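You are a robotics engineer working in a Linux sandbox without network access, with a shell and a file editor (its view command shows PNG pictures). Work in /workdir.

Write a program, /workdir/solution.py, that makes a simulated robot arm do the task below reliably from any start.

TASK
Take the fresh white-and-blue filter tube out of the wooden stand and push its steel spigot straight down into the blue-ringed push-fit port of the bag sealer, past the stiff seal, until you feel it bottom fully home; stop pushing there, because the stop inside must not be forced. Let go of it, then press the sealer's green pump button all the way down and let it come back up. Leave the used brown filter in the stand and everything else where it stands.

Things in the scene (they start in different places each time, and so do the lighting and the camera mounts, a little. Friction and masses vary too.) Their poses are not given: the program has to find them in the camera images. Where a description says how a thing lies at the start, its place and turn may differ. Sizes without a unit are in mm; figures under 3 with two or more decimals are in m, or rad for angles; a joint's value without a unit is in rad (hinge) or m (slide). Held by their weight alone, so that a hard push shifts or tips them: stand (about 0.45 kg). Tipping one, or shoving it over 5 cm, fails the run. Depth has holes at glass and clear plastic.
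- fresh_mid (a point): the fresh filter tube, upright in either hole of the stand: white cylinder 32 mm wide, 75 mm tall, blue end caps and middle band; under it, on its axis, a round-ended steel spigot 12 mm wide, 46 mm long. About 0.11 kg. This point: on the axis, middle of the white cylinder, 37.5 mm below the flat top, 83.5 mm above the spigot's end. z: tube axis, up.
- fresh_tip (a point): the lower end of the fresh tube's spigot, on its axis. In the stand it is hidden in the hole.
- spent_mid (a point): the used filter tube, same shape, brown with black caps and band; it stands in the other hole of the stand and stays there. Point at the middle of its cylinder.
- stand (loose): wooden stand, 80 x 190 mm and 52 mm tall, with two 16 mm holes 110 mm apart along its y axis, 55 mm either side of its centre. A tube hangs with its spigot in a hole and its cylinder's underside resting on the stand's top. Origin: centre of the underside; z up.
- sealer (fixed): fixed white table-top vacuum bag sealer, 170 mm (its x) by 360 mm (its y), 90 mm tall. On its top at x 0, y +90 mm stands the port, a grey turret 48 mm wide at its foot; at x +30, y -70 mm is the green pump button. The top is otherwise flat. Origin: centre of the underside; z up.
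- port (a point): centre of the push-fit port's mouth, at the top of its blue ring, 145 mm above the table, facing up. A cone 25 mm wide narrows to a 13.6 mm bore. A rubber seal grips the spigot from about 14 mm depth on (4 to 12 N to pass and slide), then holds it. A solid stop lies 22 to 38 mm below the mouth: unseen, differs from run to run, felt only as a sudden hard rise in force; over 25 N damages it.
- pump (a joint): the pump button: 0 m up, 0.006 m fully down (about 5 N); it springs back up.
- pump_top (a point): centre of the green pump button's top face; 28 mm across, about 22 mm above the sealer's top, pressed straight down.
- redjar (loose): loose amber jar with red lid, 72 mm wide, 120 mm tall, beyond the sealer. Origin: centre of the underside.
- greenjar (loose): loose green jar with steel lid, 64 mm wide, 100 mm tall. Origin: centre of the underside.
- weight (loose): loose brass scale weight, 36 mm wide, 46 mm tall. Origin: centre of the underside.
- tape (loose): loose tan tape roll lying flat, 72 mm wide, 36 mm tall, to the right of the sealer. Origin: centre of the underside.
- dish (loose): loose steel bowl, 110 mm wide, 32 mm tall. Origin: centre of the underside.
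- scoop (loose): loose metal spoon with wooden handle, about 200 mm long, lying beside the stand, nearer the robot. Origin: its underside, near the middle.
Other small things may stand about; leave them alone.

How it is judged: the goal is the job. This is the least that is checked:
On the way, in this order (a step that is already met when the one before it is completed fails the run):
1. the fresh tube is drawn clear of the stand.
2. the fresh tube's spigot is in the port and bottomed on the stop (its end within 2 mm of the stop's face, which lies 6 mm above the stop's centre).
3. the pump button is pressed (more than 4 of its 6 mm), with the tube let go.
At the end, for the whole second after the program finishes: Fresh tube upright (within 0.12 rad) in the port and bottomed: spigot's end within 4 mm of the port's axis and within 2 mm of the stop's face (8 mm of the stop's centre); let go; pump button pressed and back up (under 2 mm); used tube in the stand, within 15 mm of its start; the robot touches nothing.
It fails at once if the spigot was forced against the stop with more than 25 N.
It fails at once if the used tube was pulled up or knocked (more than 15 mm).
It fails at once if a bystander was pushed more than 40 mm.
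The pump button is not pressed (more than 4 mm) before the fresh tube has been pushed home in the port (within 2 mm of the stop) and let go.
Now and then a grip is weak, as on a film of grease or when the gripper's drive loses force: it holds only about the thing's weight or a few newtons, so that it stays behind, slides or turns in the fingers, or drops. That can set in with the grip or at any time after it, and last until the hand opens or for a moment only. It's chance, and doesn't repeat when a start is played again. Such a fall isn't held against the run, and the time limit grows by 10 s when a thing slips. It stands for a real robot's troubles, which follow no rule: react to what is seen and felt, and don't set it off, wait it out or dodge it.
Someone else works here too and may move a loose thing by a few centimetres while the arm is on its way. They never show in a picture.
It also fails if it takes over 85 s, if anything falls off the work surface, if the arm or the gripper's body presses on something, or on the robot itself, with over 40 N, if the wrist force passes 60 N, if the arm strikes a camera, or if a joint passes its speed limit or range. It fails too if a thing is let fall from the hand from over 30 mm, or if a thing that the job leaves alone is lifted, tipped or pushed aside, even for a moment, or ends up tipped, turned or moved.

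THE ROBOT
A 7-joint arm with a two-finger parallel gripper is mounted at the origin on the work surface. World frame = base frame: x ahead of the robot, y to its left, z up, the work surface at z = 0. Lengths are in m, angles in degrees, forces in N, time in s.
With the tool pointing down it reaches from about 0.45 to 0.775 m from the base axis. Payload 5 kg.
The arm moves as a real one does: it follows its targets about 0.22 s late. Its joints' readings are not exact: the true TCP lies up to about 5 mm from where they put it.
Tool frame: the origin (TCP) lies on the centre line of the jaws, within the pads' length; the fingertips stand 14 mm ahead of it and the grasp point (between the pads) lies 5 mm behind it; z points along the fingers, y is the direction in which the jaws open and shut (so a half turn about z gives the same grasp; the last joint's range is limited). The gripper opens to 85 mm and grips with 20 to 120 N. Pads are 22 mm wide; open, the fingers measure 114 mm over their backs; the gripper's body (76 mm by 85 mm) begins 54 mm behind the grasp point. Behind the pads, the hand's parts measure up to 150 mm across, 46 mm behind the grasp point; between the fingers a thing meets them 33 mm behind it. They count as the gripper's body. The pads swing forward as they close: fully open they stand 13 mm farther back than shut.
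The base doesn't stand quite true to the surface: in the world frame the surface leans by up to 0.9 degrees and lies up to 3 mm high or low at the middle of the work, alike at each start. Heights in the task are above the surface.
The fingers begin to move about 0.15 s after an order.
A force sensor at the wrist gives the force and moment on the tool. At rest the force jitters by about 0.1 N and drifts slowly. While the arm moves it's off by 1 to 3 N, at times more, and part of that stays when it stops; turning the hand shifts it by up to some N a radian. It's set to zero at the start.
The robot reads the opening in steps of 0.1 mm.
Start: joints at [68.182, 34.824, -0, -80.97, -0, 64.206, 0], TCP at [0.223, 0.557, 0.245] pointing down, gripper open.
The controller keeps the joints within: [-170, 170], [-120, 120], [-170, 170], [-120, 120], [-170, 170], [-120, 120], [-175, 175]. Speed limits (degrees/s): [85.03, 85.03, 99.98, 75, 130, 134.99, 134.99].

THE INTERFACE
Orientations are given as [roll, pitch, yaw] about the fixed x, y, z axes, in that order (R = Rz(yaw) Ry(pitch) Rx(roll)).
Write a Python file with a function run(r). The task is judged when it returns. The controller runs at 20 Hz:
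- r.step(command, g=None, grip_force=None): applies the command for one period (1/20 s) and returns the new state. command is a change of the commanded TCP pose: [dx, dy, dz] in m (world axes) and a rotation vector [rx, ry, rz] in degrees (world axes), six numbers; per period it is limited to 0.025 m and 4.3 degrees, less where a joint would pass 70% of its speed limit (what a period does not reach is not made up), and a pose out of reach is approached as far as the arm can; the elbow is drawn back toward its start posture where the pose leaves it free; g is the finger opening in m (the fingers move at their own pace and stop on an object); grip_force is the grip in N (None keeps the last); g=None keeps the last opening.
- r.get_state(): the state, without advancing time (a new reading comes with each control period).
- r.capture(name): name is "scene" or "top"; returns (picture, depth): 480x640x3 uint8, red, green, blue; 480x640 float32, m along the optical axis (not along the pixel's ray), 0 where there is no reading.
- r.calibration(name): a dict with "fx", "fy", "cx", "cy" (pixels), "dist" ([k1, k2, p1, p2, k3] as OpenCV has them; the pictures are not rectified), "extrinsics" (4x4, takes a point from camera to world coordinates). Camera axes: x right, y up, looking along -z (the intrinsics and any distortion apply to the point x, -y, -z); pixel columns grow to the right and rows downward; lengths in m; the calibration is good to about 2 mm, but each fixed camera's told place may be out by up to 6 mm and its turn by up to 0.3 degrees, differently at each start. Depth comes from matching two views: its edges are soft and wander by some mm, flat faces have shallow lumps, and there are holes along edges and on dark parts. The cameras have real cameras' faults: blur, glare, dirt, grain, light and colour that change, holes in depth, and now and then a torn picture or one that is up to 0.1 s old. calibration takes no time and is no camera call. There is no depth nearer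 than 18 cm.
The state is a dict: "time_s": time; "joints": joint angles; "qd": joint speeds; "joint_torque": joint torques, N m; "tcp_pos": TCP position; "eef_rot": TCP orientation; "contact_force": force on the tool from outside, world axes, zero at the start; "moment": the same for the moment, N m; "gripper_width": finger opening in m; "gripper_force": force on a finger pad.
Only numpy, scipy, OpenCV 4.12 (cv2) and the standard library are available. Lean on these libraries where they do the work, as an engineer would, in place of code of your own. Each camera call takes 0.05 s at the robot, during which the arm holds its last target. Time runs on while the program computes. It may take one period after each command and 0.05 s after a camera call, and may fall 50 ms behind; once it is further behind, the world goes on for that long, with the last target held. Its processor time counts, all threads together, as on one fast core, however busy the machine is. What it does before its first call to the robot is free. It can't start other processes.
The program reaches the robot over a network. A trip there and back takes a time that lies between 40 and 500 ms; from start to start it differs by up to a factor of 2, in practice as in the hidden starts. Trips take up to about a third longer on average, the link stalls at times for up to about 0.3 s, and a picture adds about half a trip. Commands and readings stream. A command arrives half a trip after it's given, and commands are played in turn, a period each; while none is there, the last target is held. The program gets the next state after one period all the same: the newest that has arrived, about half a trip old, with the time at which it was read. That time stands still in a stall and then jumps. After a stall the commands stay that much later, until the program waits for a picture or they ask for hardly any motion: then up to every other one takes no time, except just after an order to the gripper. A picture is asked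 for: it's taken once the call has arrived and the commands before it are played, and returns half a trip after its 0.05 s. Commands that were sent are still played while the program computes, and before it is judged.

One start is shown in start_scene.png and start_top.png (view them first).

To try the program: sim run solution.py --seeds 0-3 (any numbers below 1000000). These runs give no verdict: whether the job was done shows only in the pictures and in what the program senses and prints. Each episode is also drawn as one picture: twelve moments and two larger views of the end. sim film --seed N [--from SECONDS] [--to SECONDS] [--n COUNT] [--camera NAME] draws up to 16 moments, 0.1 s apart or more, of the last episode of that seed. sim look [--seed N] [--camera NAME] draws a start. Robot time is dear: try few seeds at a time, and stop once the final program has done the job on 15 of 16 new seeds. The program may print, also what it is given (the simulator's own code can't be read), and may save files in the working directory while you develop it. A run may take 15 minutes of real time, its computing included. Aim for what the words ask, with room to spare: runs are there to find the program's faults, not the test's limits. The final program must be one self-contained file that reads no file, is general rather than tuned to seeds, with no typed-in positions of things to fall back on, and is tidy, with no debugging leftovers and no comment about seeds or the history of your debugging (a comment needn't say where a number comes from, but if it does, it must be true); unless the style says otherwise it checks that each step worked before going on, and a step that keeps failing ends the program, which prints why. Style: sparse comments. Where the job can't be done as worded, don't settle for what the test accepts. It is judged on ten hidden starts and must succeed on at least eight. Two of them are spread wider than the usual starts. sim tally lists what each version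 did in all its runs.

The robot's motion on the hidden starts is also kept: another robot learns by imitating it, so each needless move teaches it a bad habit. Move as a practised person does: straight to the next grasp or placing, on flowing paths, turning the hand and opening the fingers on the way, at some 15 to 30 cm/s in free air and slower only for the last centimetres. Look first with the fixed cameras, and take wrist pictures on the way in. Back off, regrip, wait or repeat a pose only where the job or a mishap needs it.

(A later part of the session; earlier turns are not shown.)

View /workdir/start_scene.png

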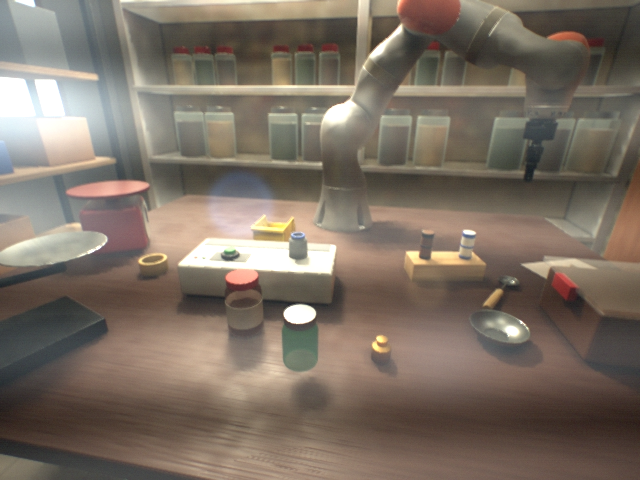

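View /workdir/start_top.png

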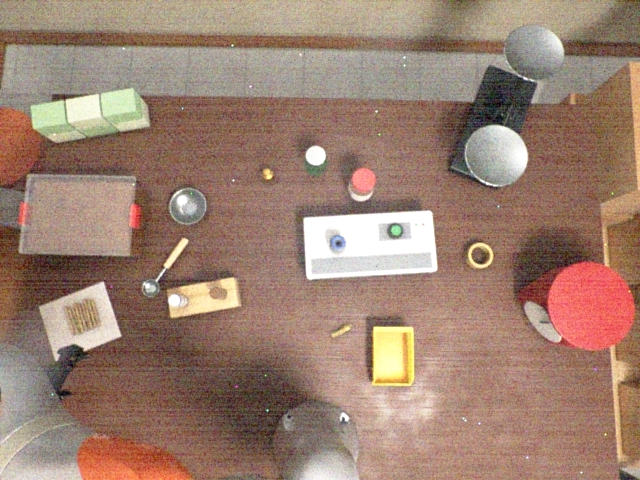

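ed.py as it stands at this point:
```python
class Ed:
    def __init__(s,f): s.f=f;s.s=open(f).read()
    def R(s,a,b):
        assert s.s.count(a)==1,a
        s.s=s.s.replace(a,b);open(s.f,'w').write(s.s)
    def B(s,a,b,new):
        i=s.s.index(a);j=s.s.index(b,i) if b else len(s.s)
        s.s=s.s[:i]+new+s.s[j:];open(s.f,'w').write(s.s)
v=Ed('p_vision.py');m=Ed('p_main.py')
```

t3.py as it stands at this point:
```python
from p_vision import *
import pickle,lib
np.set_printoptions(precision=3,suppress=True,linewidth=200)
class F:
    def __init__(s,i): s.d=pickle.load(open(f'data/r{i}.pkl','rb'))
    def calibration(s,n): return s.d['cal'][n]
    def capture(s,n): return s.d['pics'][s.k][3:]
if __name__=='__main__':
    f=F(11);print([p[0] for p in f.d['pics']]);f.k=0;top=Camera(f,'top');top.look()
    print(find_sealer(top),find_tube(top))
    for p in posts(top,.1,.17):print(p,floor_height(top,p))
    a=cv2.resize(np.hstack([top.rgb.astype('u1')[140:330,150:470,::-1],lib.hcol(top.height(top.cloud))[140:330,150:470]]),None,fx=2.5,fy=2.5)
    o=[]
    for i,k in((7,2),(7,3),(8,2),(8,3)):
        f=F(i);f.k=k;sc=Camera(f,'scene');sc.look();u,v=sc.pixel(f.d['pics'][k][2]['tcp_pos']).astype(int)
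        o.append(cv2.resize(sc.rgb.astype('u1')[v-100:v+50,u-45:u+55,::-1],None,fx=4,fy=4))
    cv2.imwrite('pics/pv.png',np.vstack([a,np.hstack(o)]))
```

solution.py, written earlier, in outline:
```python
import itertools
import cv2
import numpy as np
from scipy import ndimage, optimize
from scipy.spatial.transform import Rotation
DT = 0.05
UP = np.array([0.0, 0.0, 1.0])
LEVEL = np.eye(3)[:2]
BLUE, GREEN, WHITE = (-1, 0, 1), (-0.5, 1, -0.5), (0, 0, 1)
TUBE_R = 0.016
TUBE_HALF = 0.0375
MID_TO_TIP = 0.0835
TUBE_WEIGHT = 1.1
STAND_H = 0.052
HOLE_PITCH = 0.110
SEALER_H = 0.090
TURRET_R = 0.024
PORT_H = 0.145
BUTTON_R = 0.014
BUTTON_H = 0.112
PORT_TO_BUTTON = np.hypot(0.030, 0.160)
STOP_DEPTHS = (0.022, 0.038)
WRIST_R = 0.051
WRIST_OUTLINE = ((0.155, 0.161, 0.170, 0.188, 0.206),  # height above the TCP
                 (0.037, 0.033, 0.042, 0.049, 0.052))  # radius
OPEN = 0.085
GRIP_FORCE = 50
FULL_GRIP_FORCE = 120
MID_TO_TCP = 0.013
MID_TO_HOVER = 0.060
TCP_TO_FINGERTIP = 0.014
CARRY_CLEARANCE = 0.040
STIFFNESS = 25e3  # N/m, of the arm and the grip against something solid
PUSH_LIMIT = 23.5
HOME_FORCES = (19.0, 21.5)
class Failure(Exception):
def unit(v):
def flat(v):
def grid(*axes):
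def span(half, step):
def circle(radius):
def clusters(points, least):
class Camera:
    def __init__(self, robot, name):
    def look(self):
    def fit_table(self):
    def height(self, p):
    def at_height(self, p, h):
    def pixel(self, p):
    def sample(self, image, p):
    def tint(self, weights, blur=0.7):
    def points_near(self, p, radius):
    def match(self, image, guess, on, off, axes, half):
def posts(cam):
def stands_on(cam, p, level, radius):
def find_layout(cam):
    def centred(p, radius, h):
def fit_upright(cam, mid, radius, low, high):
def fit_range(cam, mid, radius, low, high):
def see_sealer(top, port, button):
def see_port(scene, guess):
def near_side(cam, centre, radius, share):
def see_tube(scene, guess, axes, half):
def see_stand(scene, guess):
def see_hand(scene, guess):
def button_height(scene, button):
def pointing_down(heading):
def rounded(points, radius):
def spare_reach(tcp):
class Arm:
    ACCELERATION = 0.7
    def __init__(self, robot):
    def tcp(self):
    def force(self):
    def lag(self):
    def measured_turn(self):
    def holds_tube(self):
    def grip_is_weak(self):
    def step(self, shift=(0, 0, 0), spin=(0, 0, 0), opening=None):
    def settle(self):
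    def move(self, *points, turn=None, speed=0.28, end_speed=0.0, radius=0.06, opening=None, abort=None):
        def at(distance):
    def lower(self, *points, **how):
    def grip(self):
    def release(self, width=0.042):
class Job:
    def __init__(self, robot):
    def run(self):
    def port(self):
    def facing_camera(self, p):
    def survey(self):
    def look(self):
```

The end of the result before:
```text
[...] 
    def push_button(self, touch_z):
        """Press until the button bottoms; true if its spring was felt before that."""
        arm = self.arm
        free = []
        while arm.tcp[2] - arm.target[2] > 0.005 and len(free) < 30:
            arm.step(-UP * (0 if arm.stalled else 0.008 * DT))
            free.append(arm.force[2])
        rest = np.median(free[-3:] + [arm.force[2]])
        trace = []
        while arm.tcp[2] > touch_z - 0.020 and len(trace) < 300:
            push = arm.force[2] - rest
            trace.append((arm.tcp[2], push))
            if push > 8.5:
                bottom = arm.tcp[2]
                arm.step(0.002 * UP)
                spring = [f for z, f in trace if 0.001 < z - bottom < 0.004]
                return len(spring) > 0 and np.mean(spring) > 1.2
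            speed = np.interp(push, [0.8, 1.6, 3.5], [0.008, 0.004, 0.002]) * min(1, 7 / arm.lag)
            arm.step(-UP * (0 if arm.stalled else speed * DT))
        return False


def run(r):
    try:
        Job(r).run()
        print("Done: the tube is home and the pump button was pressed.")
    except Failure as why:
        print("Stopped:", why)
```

```bash
cd /workdir; python3 - <<'E'
from ed import Ed
s=Ed('solution.py')
s.B('        """Move, but spring back','            return True\n        back','''        """Move, but spring back if something is in the way or the tube leaves the fingers."""
        rest, held = self.force, self.holds_tube()
        if self.move(*points, abort=lambda: self.force[2] - rest[2] > 7 or (held and not self.holds_tube()), **how):
''')
s.R("runs most of the way round","runs at least halfway round")
s.R("        self.lags = []\n","        self.lags = []\n        self.empty_force = self.force\n")
s.R('''            if outcome == "slipped":
                arm.release''','''            print(f"The push ended early ({outcome}); trying again.")
            if outcome == "slipped":
                arm.release''')
s.R('''        arm.release(0.075)
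''','''        print("The tube is neither held nor seated; looking for it again.")
        arm.release(0.075)
''')
s.R('''        Job(r).run()
        print("Done: the tube is home and the pump button was pressed.")
''','''        Job(r).run()
''')
s.R('''        self.press_button()
''','''        self.press_button()
        print(f"Done: stop felt at {self.felt_depth * 1000:.0f} mm, tube seen "
              f"{self.depth_of(self.tube) * 1000:.0f} mm deep, pump button pressed and released.")
''')
E
cat > t7.py <<'E'
from solution import *
import t3
np.set_printoptions(precision=1,suppress=True)
for i in [*range(11,24),44,45]:
    f=t3.F(i);sc=Camera(f,'scene');f.k=1;sc.look();T=find_layout(sc)['tubes'];u=T[np.argmin(sc.sample(sc.tint(WHITE,2.5),T))]
    U,V=sc.pixel(u-.03*UP).astype(int);g=lambda:np.log(sc.tint((1,1,1))+30)[V-30:V+25,U-18:U+18].copy()
    a=g();f.k=-1;sc.look();W=cv2.findTransformECC(a,g(),np.eye(2,3,dtype='f4'),cv2.MOTION_TRANSLATION)[1]
    print(i,'used tube shift px',W[:,2],end='; ')
E
python3 t7.py; echo; sim run solution.py --seeds 100-107
```

```text
11 used tube shift px [ 0.1 -0.1]; 12 used tube shift px [-1.  -0.1]; 13 used tube shift px [ 0.2 -0.2]; 14 used tube shift px [ 0.  -0.2]; 15 used tube shift px [-0.1 -0.1]; 16 used tube shift px [10.5 -0.1]; 17 used tube shift px [ 0.2 -0.1]; 18 used tube shift px [-0.   0.4]; 19 used tube shift px [-0.5  0.2]; 20 used tube shift px [ 0.  -0.2]; 21 used tube shift px [ 0.  -0.2]; 22 used tube shift px [ 0.1 -0. ]; 23 used tube shift px [-0.2 -0. ]; 44 used tube shift px [-0. -0.]; 45 used tube shift px [ 0. -0.]; 
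seed 100: ran (25.0 s, 0.05 s of it while the program computed)
  peaks (forces smoothed over 0.04 s; joint_speed as a share of its limit): {'wrist_N': 20.88, 'joint_speed': 0.29}
  printed:
    Done: stop felt at 28 mm, tube seen 27 mm deep, pump button pressed and released.
seed 101: ran (25.43 s)
  peaks (forces smoothed over 0.04 s; joint_speed as a share of its limit): {'wrist_N': 19.53, 'joint_speed': 0.31}
  printed:
    Done: stop felt at 25 mm, tube seen 24 mm deep, pump button pressed and released.
seed 102: ran (24.35 s)
  peaks (forces smoothed over 0.04 s; joint_speed as a share of its limit): {'wrist_N': 20.94, 'joint_speed': 0.3}
  printed:
    Done: stop felt at 25 mm, tube seen 25 mm deep, pump button pressed and released.
seed 103: ran (31.11 s, 0.06 s of it while the program computed)
  peaks (forces smoothed over 0.04 s; joint_speed as a share of its limit): {'wrist_N': 21.84, 'joint_speed': 0.4}
  printed:
    Done: stop felt at 35 mm, tube seen 35 mm deep, pump button pressed and released.
seed 104: ran (24.83 s)
  peaks (forces smoothed over 0.04 s; joint_speed as a share of its limit): {'wrist_N': 20.64, 'joint_speed': 0.37}
  printed:
    Done: stop felt at 26 mm, tube seen 26 mm deep, pump button pressed and released.
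seed 105: ran (25.37 s)
  peaks (forces smoothed over 0.04 s; joint_speed as a share of its limit): {'wrist_N': 20.71, 'joint_speed': 0.3}
  printed:
    Done: stop felt at 25 mm, tube seen 25 mm deep, pump button pressed and released.
seed 106: ran (30.24 s, 0.05 s of it while the program computed)
  peaks (forces smoothed over 0.04 s; joint_speed as a share of its limit): {'wrist_N': 20.39, 'joint_speed': 0.39}
  printed:
    Done: stop felt at 34 mm, tube seen 34 mm deep, pump button pressed and released.
seed 107: ran (30.8 s)
  peaks (forces smoothed over 0.04 s; joint_speed as a share of its limit): {'wrist_N': 21.05, 'joint_speed': 0.32}
  printed:
    The push ended early (slipped); trying again.
    Done: stop felt at 33 mm, tube seen 33 mm deep, pump button pressed and released.
seed 100 drawn, picture: /workdir/pics/film_61_100.png
seed 101 drawn, picture: /workdir/pics/film_61_101.png
seed 102 drawn, picture: /workdir/pics/film_61_102.png
seed 103 drawn, picture: /workdir/pics/film_61_103.png
seed 104 drawn, picture: /workdir/pics/film_61_104.png
seed 105 drawn, picture: /workdir/pics/film_61_105.png
seed 106 drawn, picture: /workdir/pics/film_61_106.png
seed 107 drawn, picture: /workdir/pics/film_61_107.png
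8 run
```

```bash
cd /workdir; python3 - <<'E'
import pickle,cv2,numpy as np
d=pickle.load(open('data/r16.pkl','rb'))
cv2.imwrite('pics/pv.png',np.vstack([cv2.resize(p[3][200:340,150:560,::-1],None,fx=2,fy=2) for p in d['pics'][1:]]))
E
```

View /workdir/pics/pv.png

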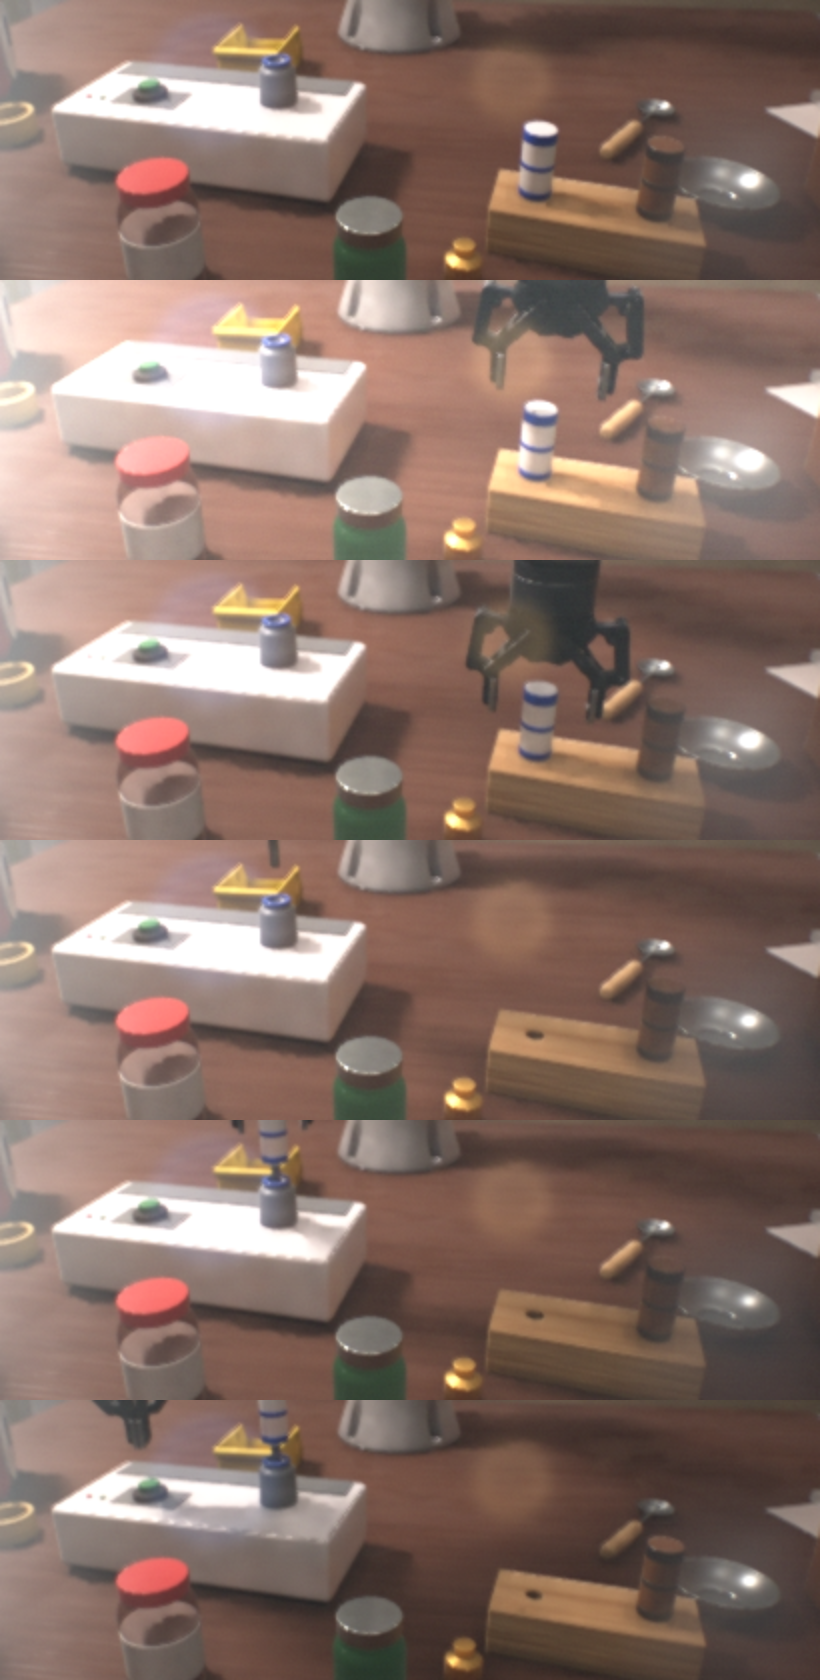

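```bash
cd /workdir; python3 - <<'E'
from solution import *
import t3
f=t3.F(16);sc=Camera(f,'scene');f.k=1;sc.look();T=find_layout(sc)['tubes'];print(T,sc.pixel(T),sc.sample(sc.tint(WHITE,2.5),T))
u=T[np.argmin(sc.sample(sc.tint(WHITE,2.5),T))];U,V=sc.pixel(u-.03*UP).astype(int)
a=sc.tint((1,1,1))[V-30:V+25,U-18:U+18].copy();f.k=-1;sc.look();b=sc.tint((1,1,1))[V-45:V+40,U-33:U+33]
print(cv2.minMaxLoc(cv2.matchTemplate(b,a,cv2.TM_CCOEFF_NORMED)))
E
sim run solution.py --seeds 108-115; python3 - <<'E'
import cv2,glob,numpy as np
o=[]
for s in range(100,116):
    im=cv2.imread(glob.glob(f'/workdir/pics/film_*_{s}.png')[0])
    a=cv2.resize(im[:225,:300],(600,450))[130:340,90:540];b=im[675:,600:][130:340,90:540].copy();cv2.putText(b,str(s),(3,15),0,.5,(0,255,0),2);o.append(np.hstack([a,b]))
cv2.imwrite('/workdir/pics/pv.png',np.vstack([np.hstack(o[i:i+2]) for i in range(0,16,2)]))
E
```

View /workdir/pics/pv.png

```text
[[0.663 0.219 0.089]
 [0.68  0.326 0.09 ]] [[418.699 280.136]
 [478.601 288.947]] [111.54   58.197]
(-0.21739211678504944, 0.9699022769927979, (30, 10), (15, 15))
seed 108: ran (29.81 s)
  peaks (forces smoothed over 0.04 s; joint_speed as a share of its limit): {'wrist_N': 20.99, 'joint_speed': 0.3}
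  printed:
    Done: stop felt at 32 mm, tube seen 32 mm deep, pump button pressed and released.
seed 109: ran (30.79 s)
  peaks (forces smoothed over 0.04 s; joint_speed as a share of its limit): {'wrist_N': 21.81, 'joint_speed': 0.32}
  printed:
    Done: stop felt at 36 mm, tube seen 35 mm deep, pump button pressed and released.
seed 110: ran (33.22 s, 0.05 s of it while the program computed)
  peaks (forces smoothed over 0.04 s; joint_speed as a share of its limit): {'wrist_N': 21.82, 'joint_speed': 0.39}
  printed:
    Done: stop felt at 37 mm, tube seen 36 mm deep, pump button pressed and released.
seed 111: ran (25.97 s)
  peaks (forces smoothed over 0.04 s; joint_speed as a share of its limit): {'wrist_N': 20.83, 'joint_speed': 0.42}
  printed:
    Done: stop felt at 26 mm, tube seen 26 mm deep, pump button pressed and released.
seed 112: ran (23.98 s)
  peaks (forces smoothed over 0.04 s; joint_speed as a share of its limit): {'wrist_N': 21.19, 'joint_speed': 0.33}
  printed:
    Done: stop felt at 25 mm, tube seen 25 mm deep, pump button pressed and released.
seed 113: ran (31.92 s)
  peaks (forces smoothed over 0.04 s; joint_speed as a share of its limit): {'wrist_N': 21.29, 'joint_speed': 0.32}
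  printed:
    Done: stop felt at 32 mm, tube seen 32 mm deep, pump button pressed and released.
seed 114: ran (29.52 s)
  peaks (forces smoothed over 0.04 s; joint_speed as a share of its limit): {'wrist_N': 20.47, 'joint_speed': 0.36}
  printed:
    Done: stop felt at 34 mm, tube seen 32 mm deep, pump button pressed and released.
seed 115: ran (31.34 s)
  peaks (forces smoothed over 0.04 s; joint_speed as a share of its limit): {'wrist_N': 19.8, 'joint_speed': 0.34}
  printed:
    Done: stop felt at 31 mm, tube seen 30 mm deep, pump button pressed and released.
seed 108 drawn, picture: /workdir/pics/film_69_108.png
seed 109 drawn, picture: /workdir/pics/film_69_109.png
seed 110 drawn, picture: /workdir/pics/film_69_110.png
seed 111 drawn, picture: /workdir/pics/film_69_111.png
seed 112 drawn, picture: /workdir/pics/film_69_112.png
seed 113 drawn, picture: /workdir/pics/film_69_113.png
seed 114 drawn, picture: /workdir/pics/film_69_114.png
seed 115 drawn, picture: /workdir/pics/film_69_115.png
8 run
```

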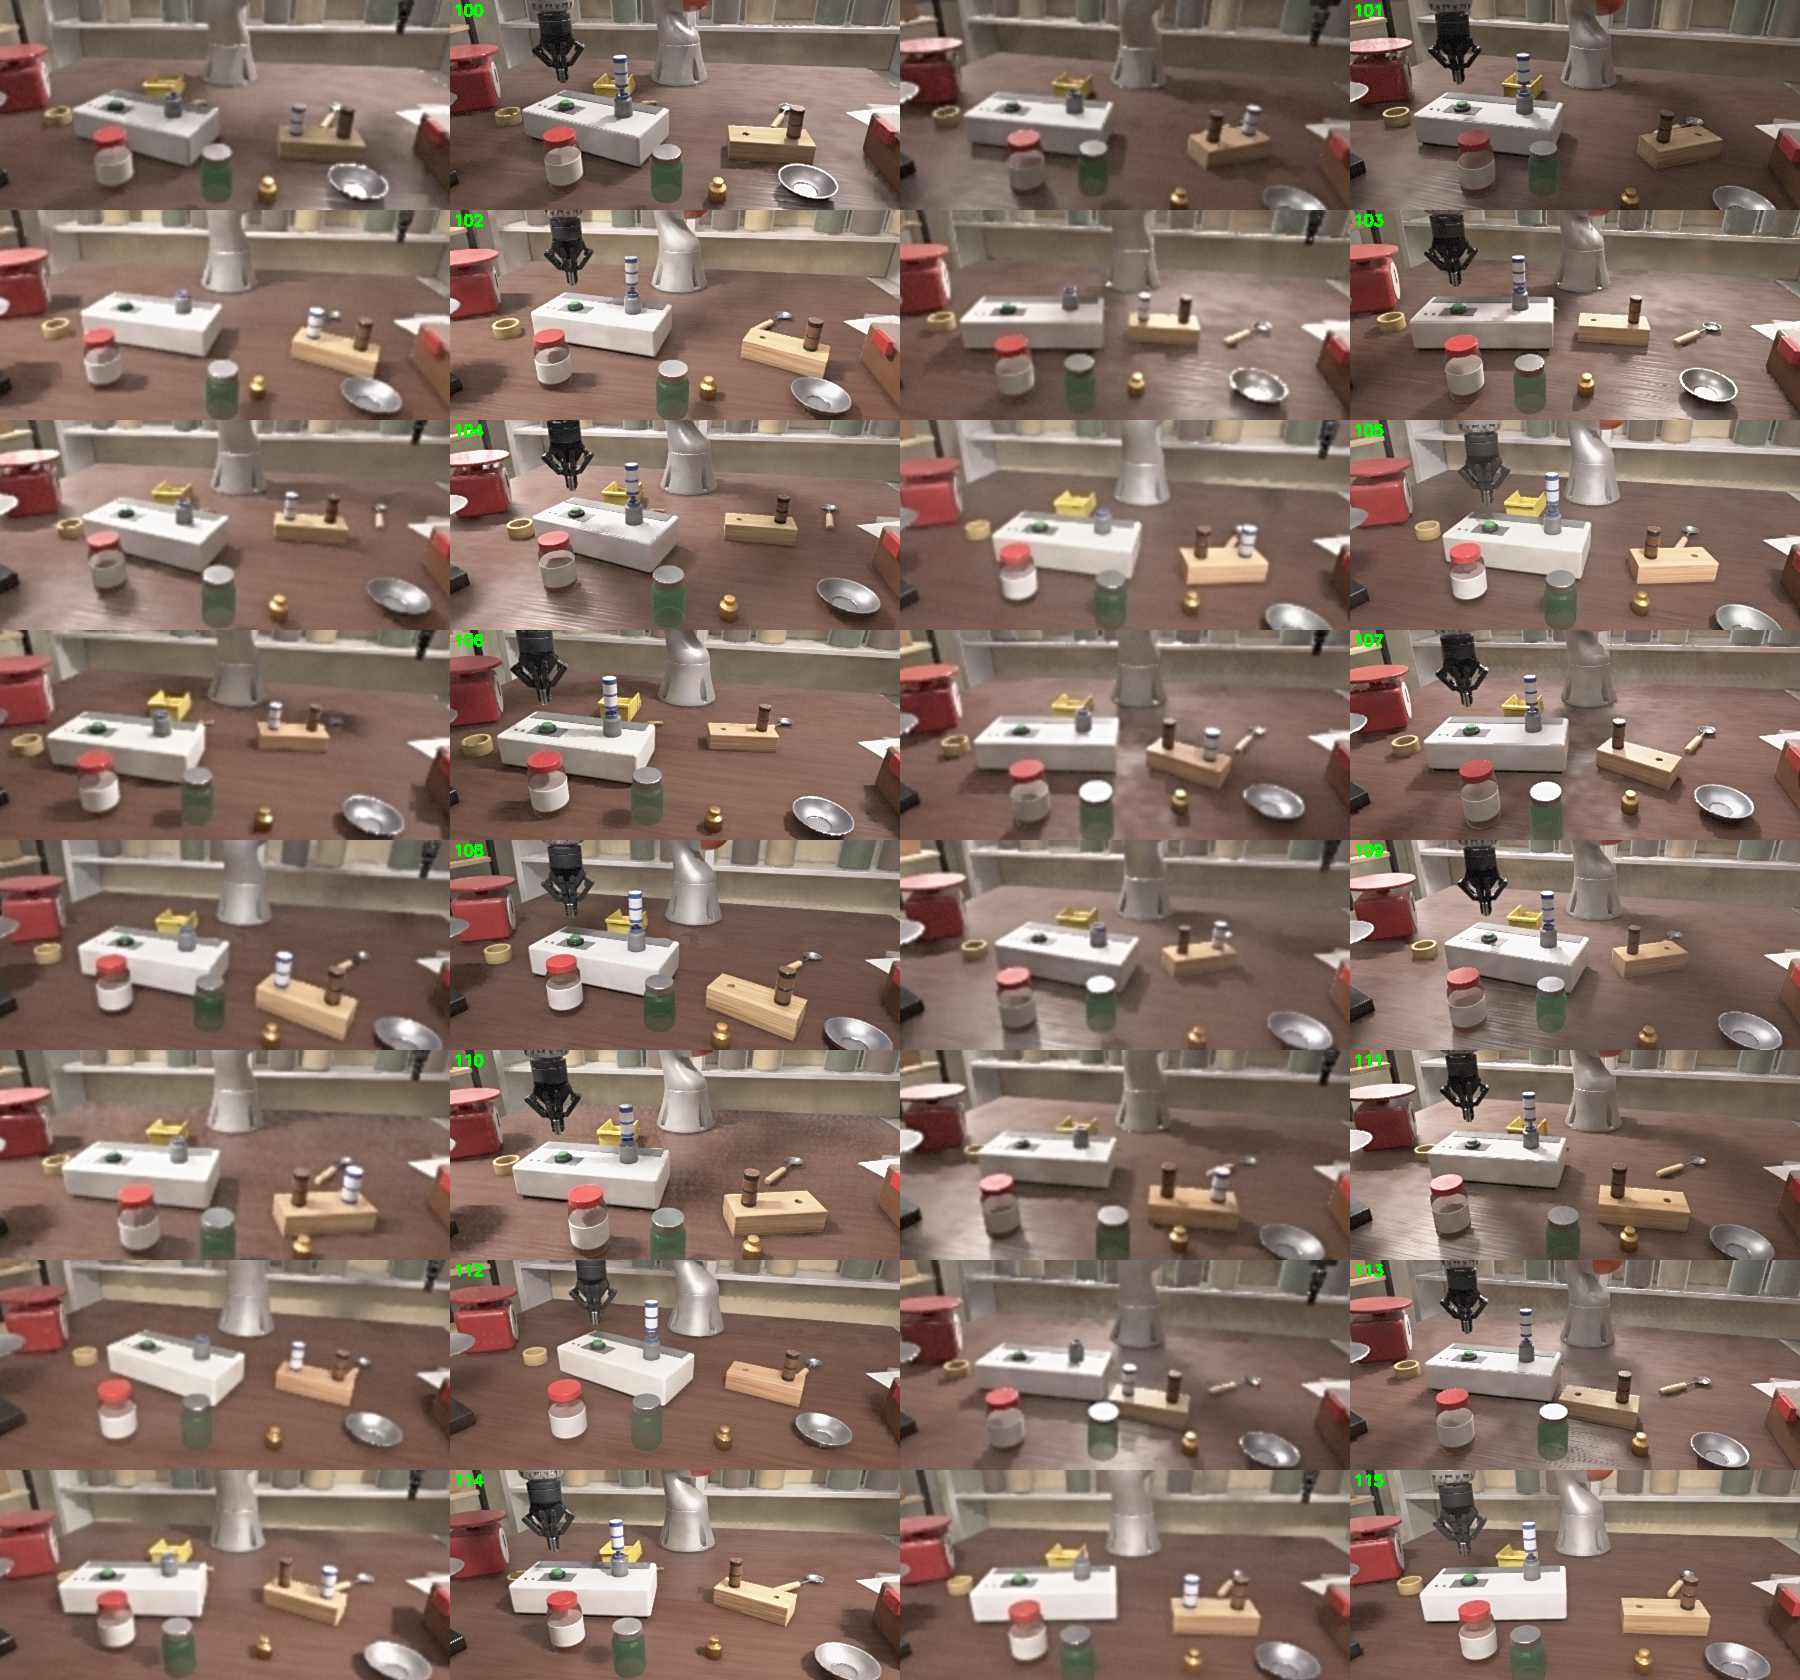

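```bash
cd /workdir; grep -nE "DBG|seed|open\(|pickle" solution.py; grep -n "#" solution.py; wc -l solution.py; sim tally | cut -c1-220 | tail -40
```

```text
29:WRIST_OUTLINE = ((0.155, 0.161, 0.170, 0.188, 0.206),  # height above the TCP
30:                 (0.037, 0.033, 0.042, 0.049, 0.052))  # radius
38:STIFFNESS = 25e3  # N/m, of the arm and the grip against something solid
528:        # Any lower and the port's blue ring could pass for one of the tube's bands.
641:            # The seal sticks and slips, so the stop must stand well out from the force just before it.
745 solution.py
versions 1-3: 14 runs
version 4, dev.py: 8 runs, on seeds 4-11; peak wrist force 23 N, highest fall 0 mm, largest shift of a thing to be left alone 4 mm
version 5, grab.py: 12 runs, on seeds 11-12,14,20,22-23,30,34-35,38,44-45; peak wrist force 0 N, highest fall 0 mm, largest shift of a thing to be left alone 0 mm
version 6, dev.py: 8 runs, on seeds 11-18; peak wrist force 22 N, highest fall 0 mm, largest shift of a thing to be left alone 0 mm
version 7, dev.py: 1 runs, on seeds 19; peak wrist force 21 N, highest fall 0 mm, largest shift of a thing to be left alone 0 mm
version 8, dev.py: 1 runs, on seeds 20; peak wrist force 22 N, highest fall 0 mm, largest shift of a thing to be left alone 0 mm
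version 9, dev.py: 1 runs, on seeds 21; peak wrist force 21 N, highest fall 0 mm, largest shift of a thing to be left alone 0 mm
version 10, dev.py: 1 runs, on seeds 22; peak wrist force 13 N, highest fall 2 mm, largest shift of a thing to be left alone 0 mm
version 11, dev.py: 1 runs, on seeds 21; peak wrist force 22 N, highest fall 0 mm, largest shift of a thing to be left alone 0 mm
version 12, dev.py: 2 runs, on seeds 22-23; peak wrist force 22 N, highest fall 8 mm, largest shift of a thing to be left alone 0 mm
version 13, dev.py: 3 runs, on seeds 22,44-45; peak wrist force 22 N, highest fall 0 mm, largest shift of a thing to be left alone 0 mm
version 14, dev.py: 1 runs, on seeds 23; peak wrist force 22 N, highest fall 4 mm, largest shift of a thing to be left alone 0 mm
version 15, solution.py as it stands: 16 runs, on seeds 100-115; peak wrist force 22 N, highest fall 0 mm, largest shift of a thing to be left alone 0 mm
```

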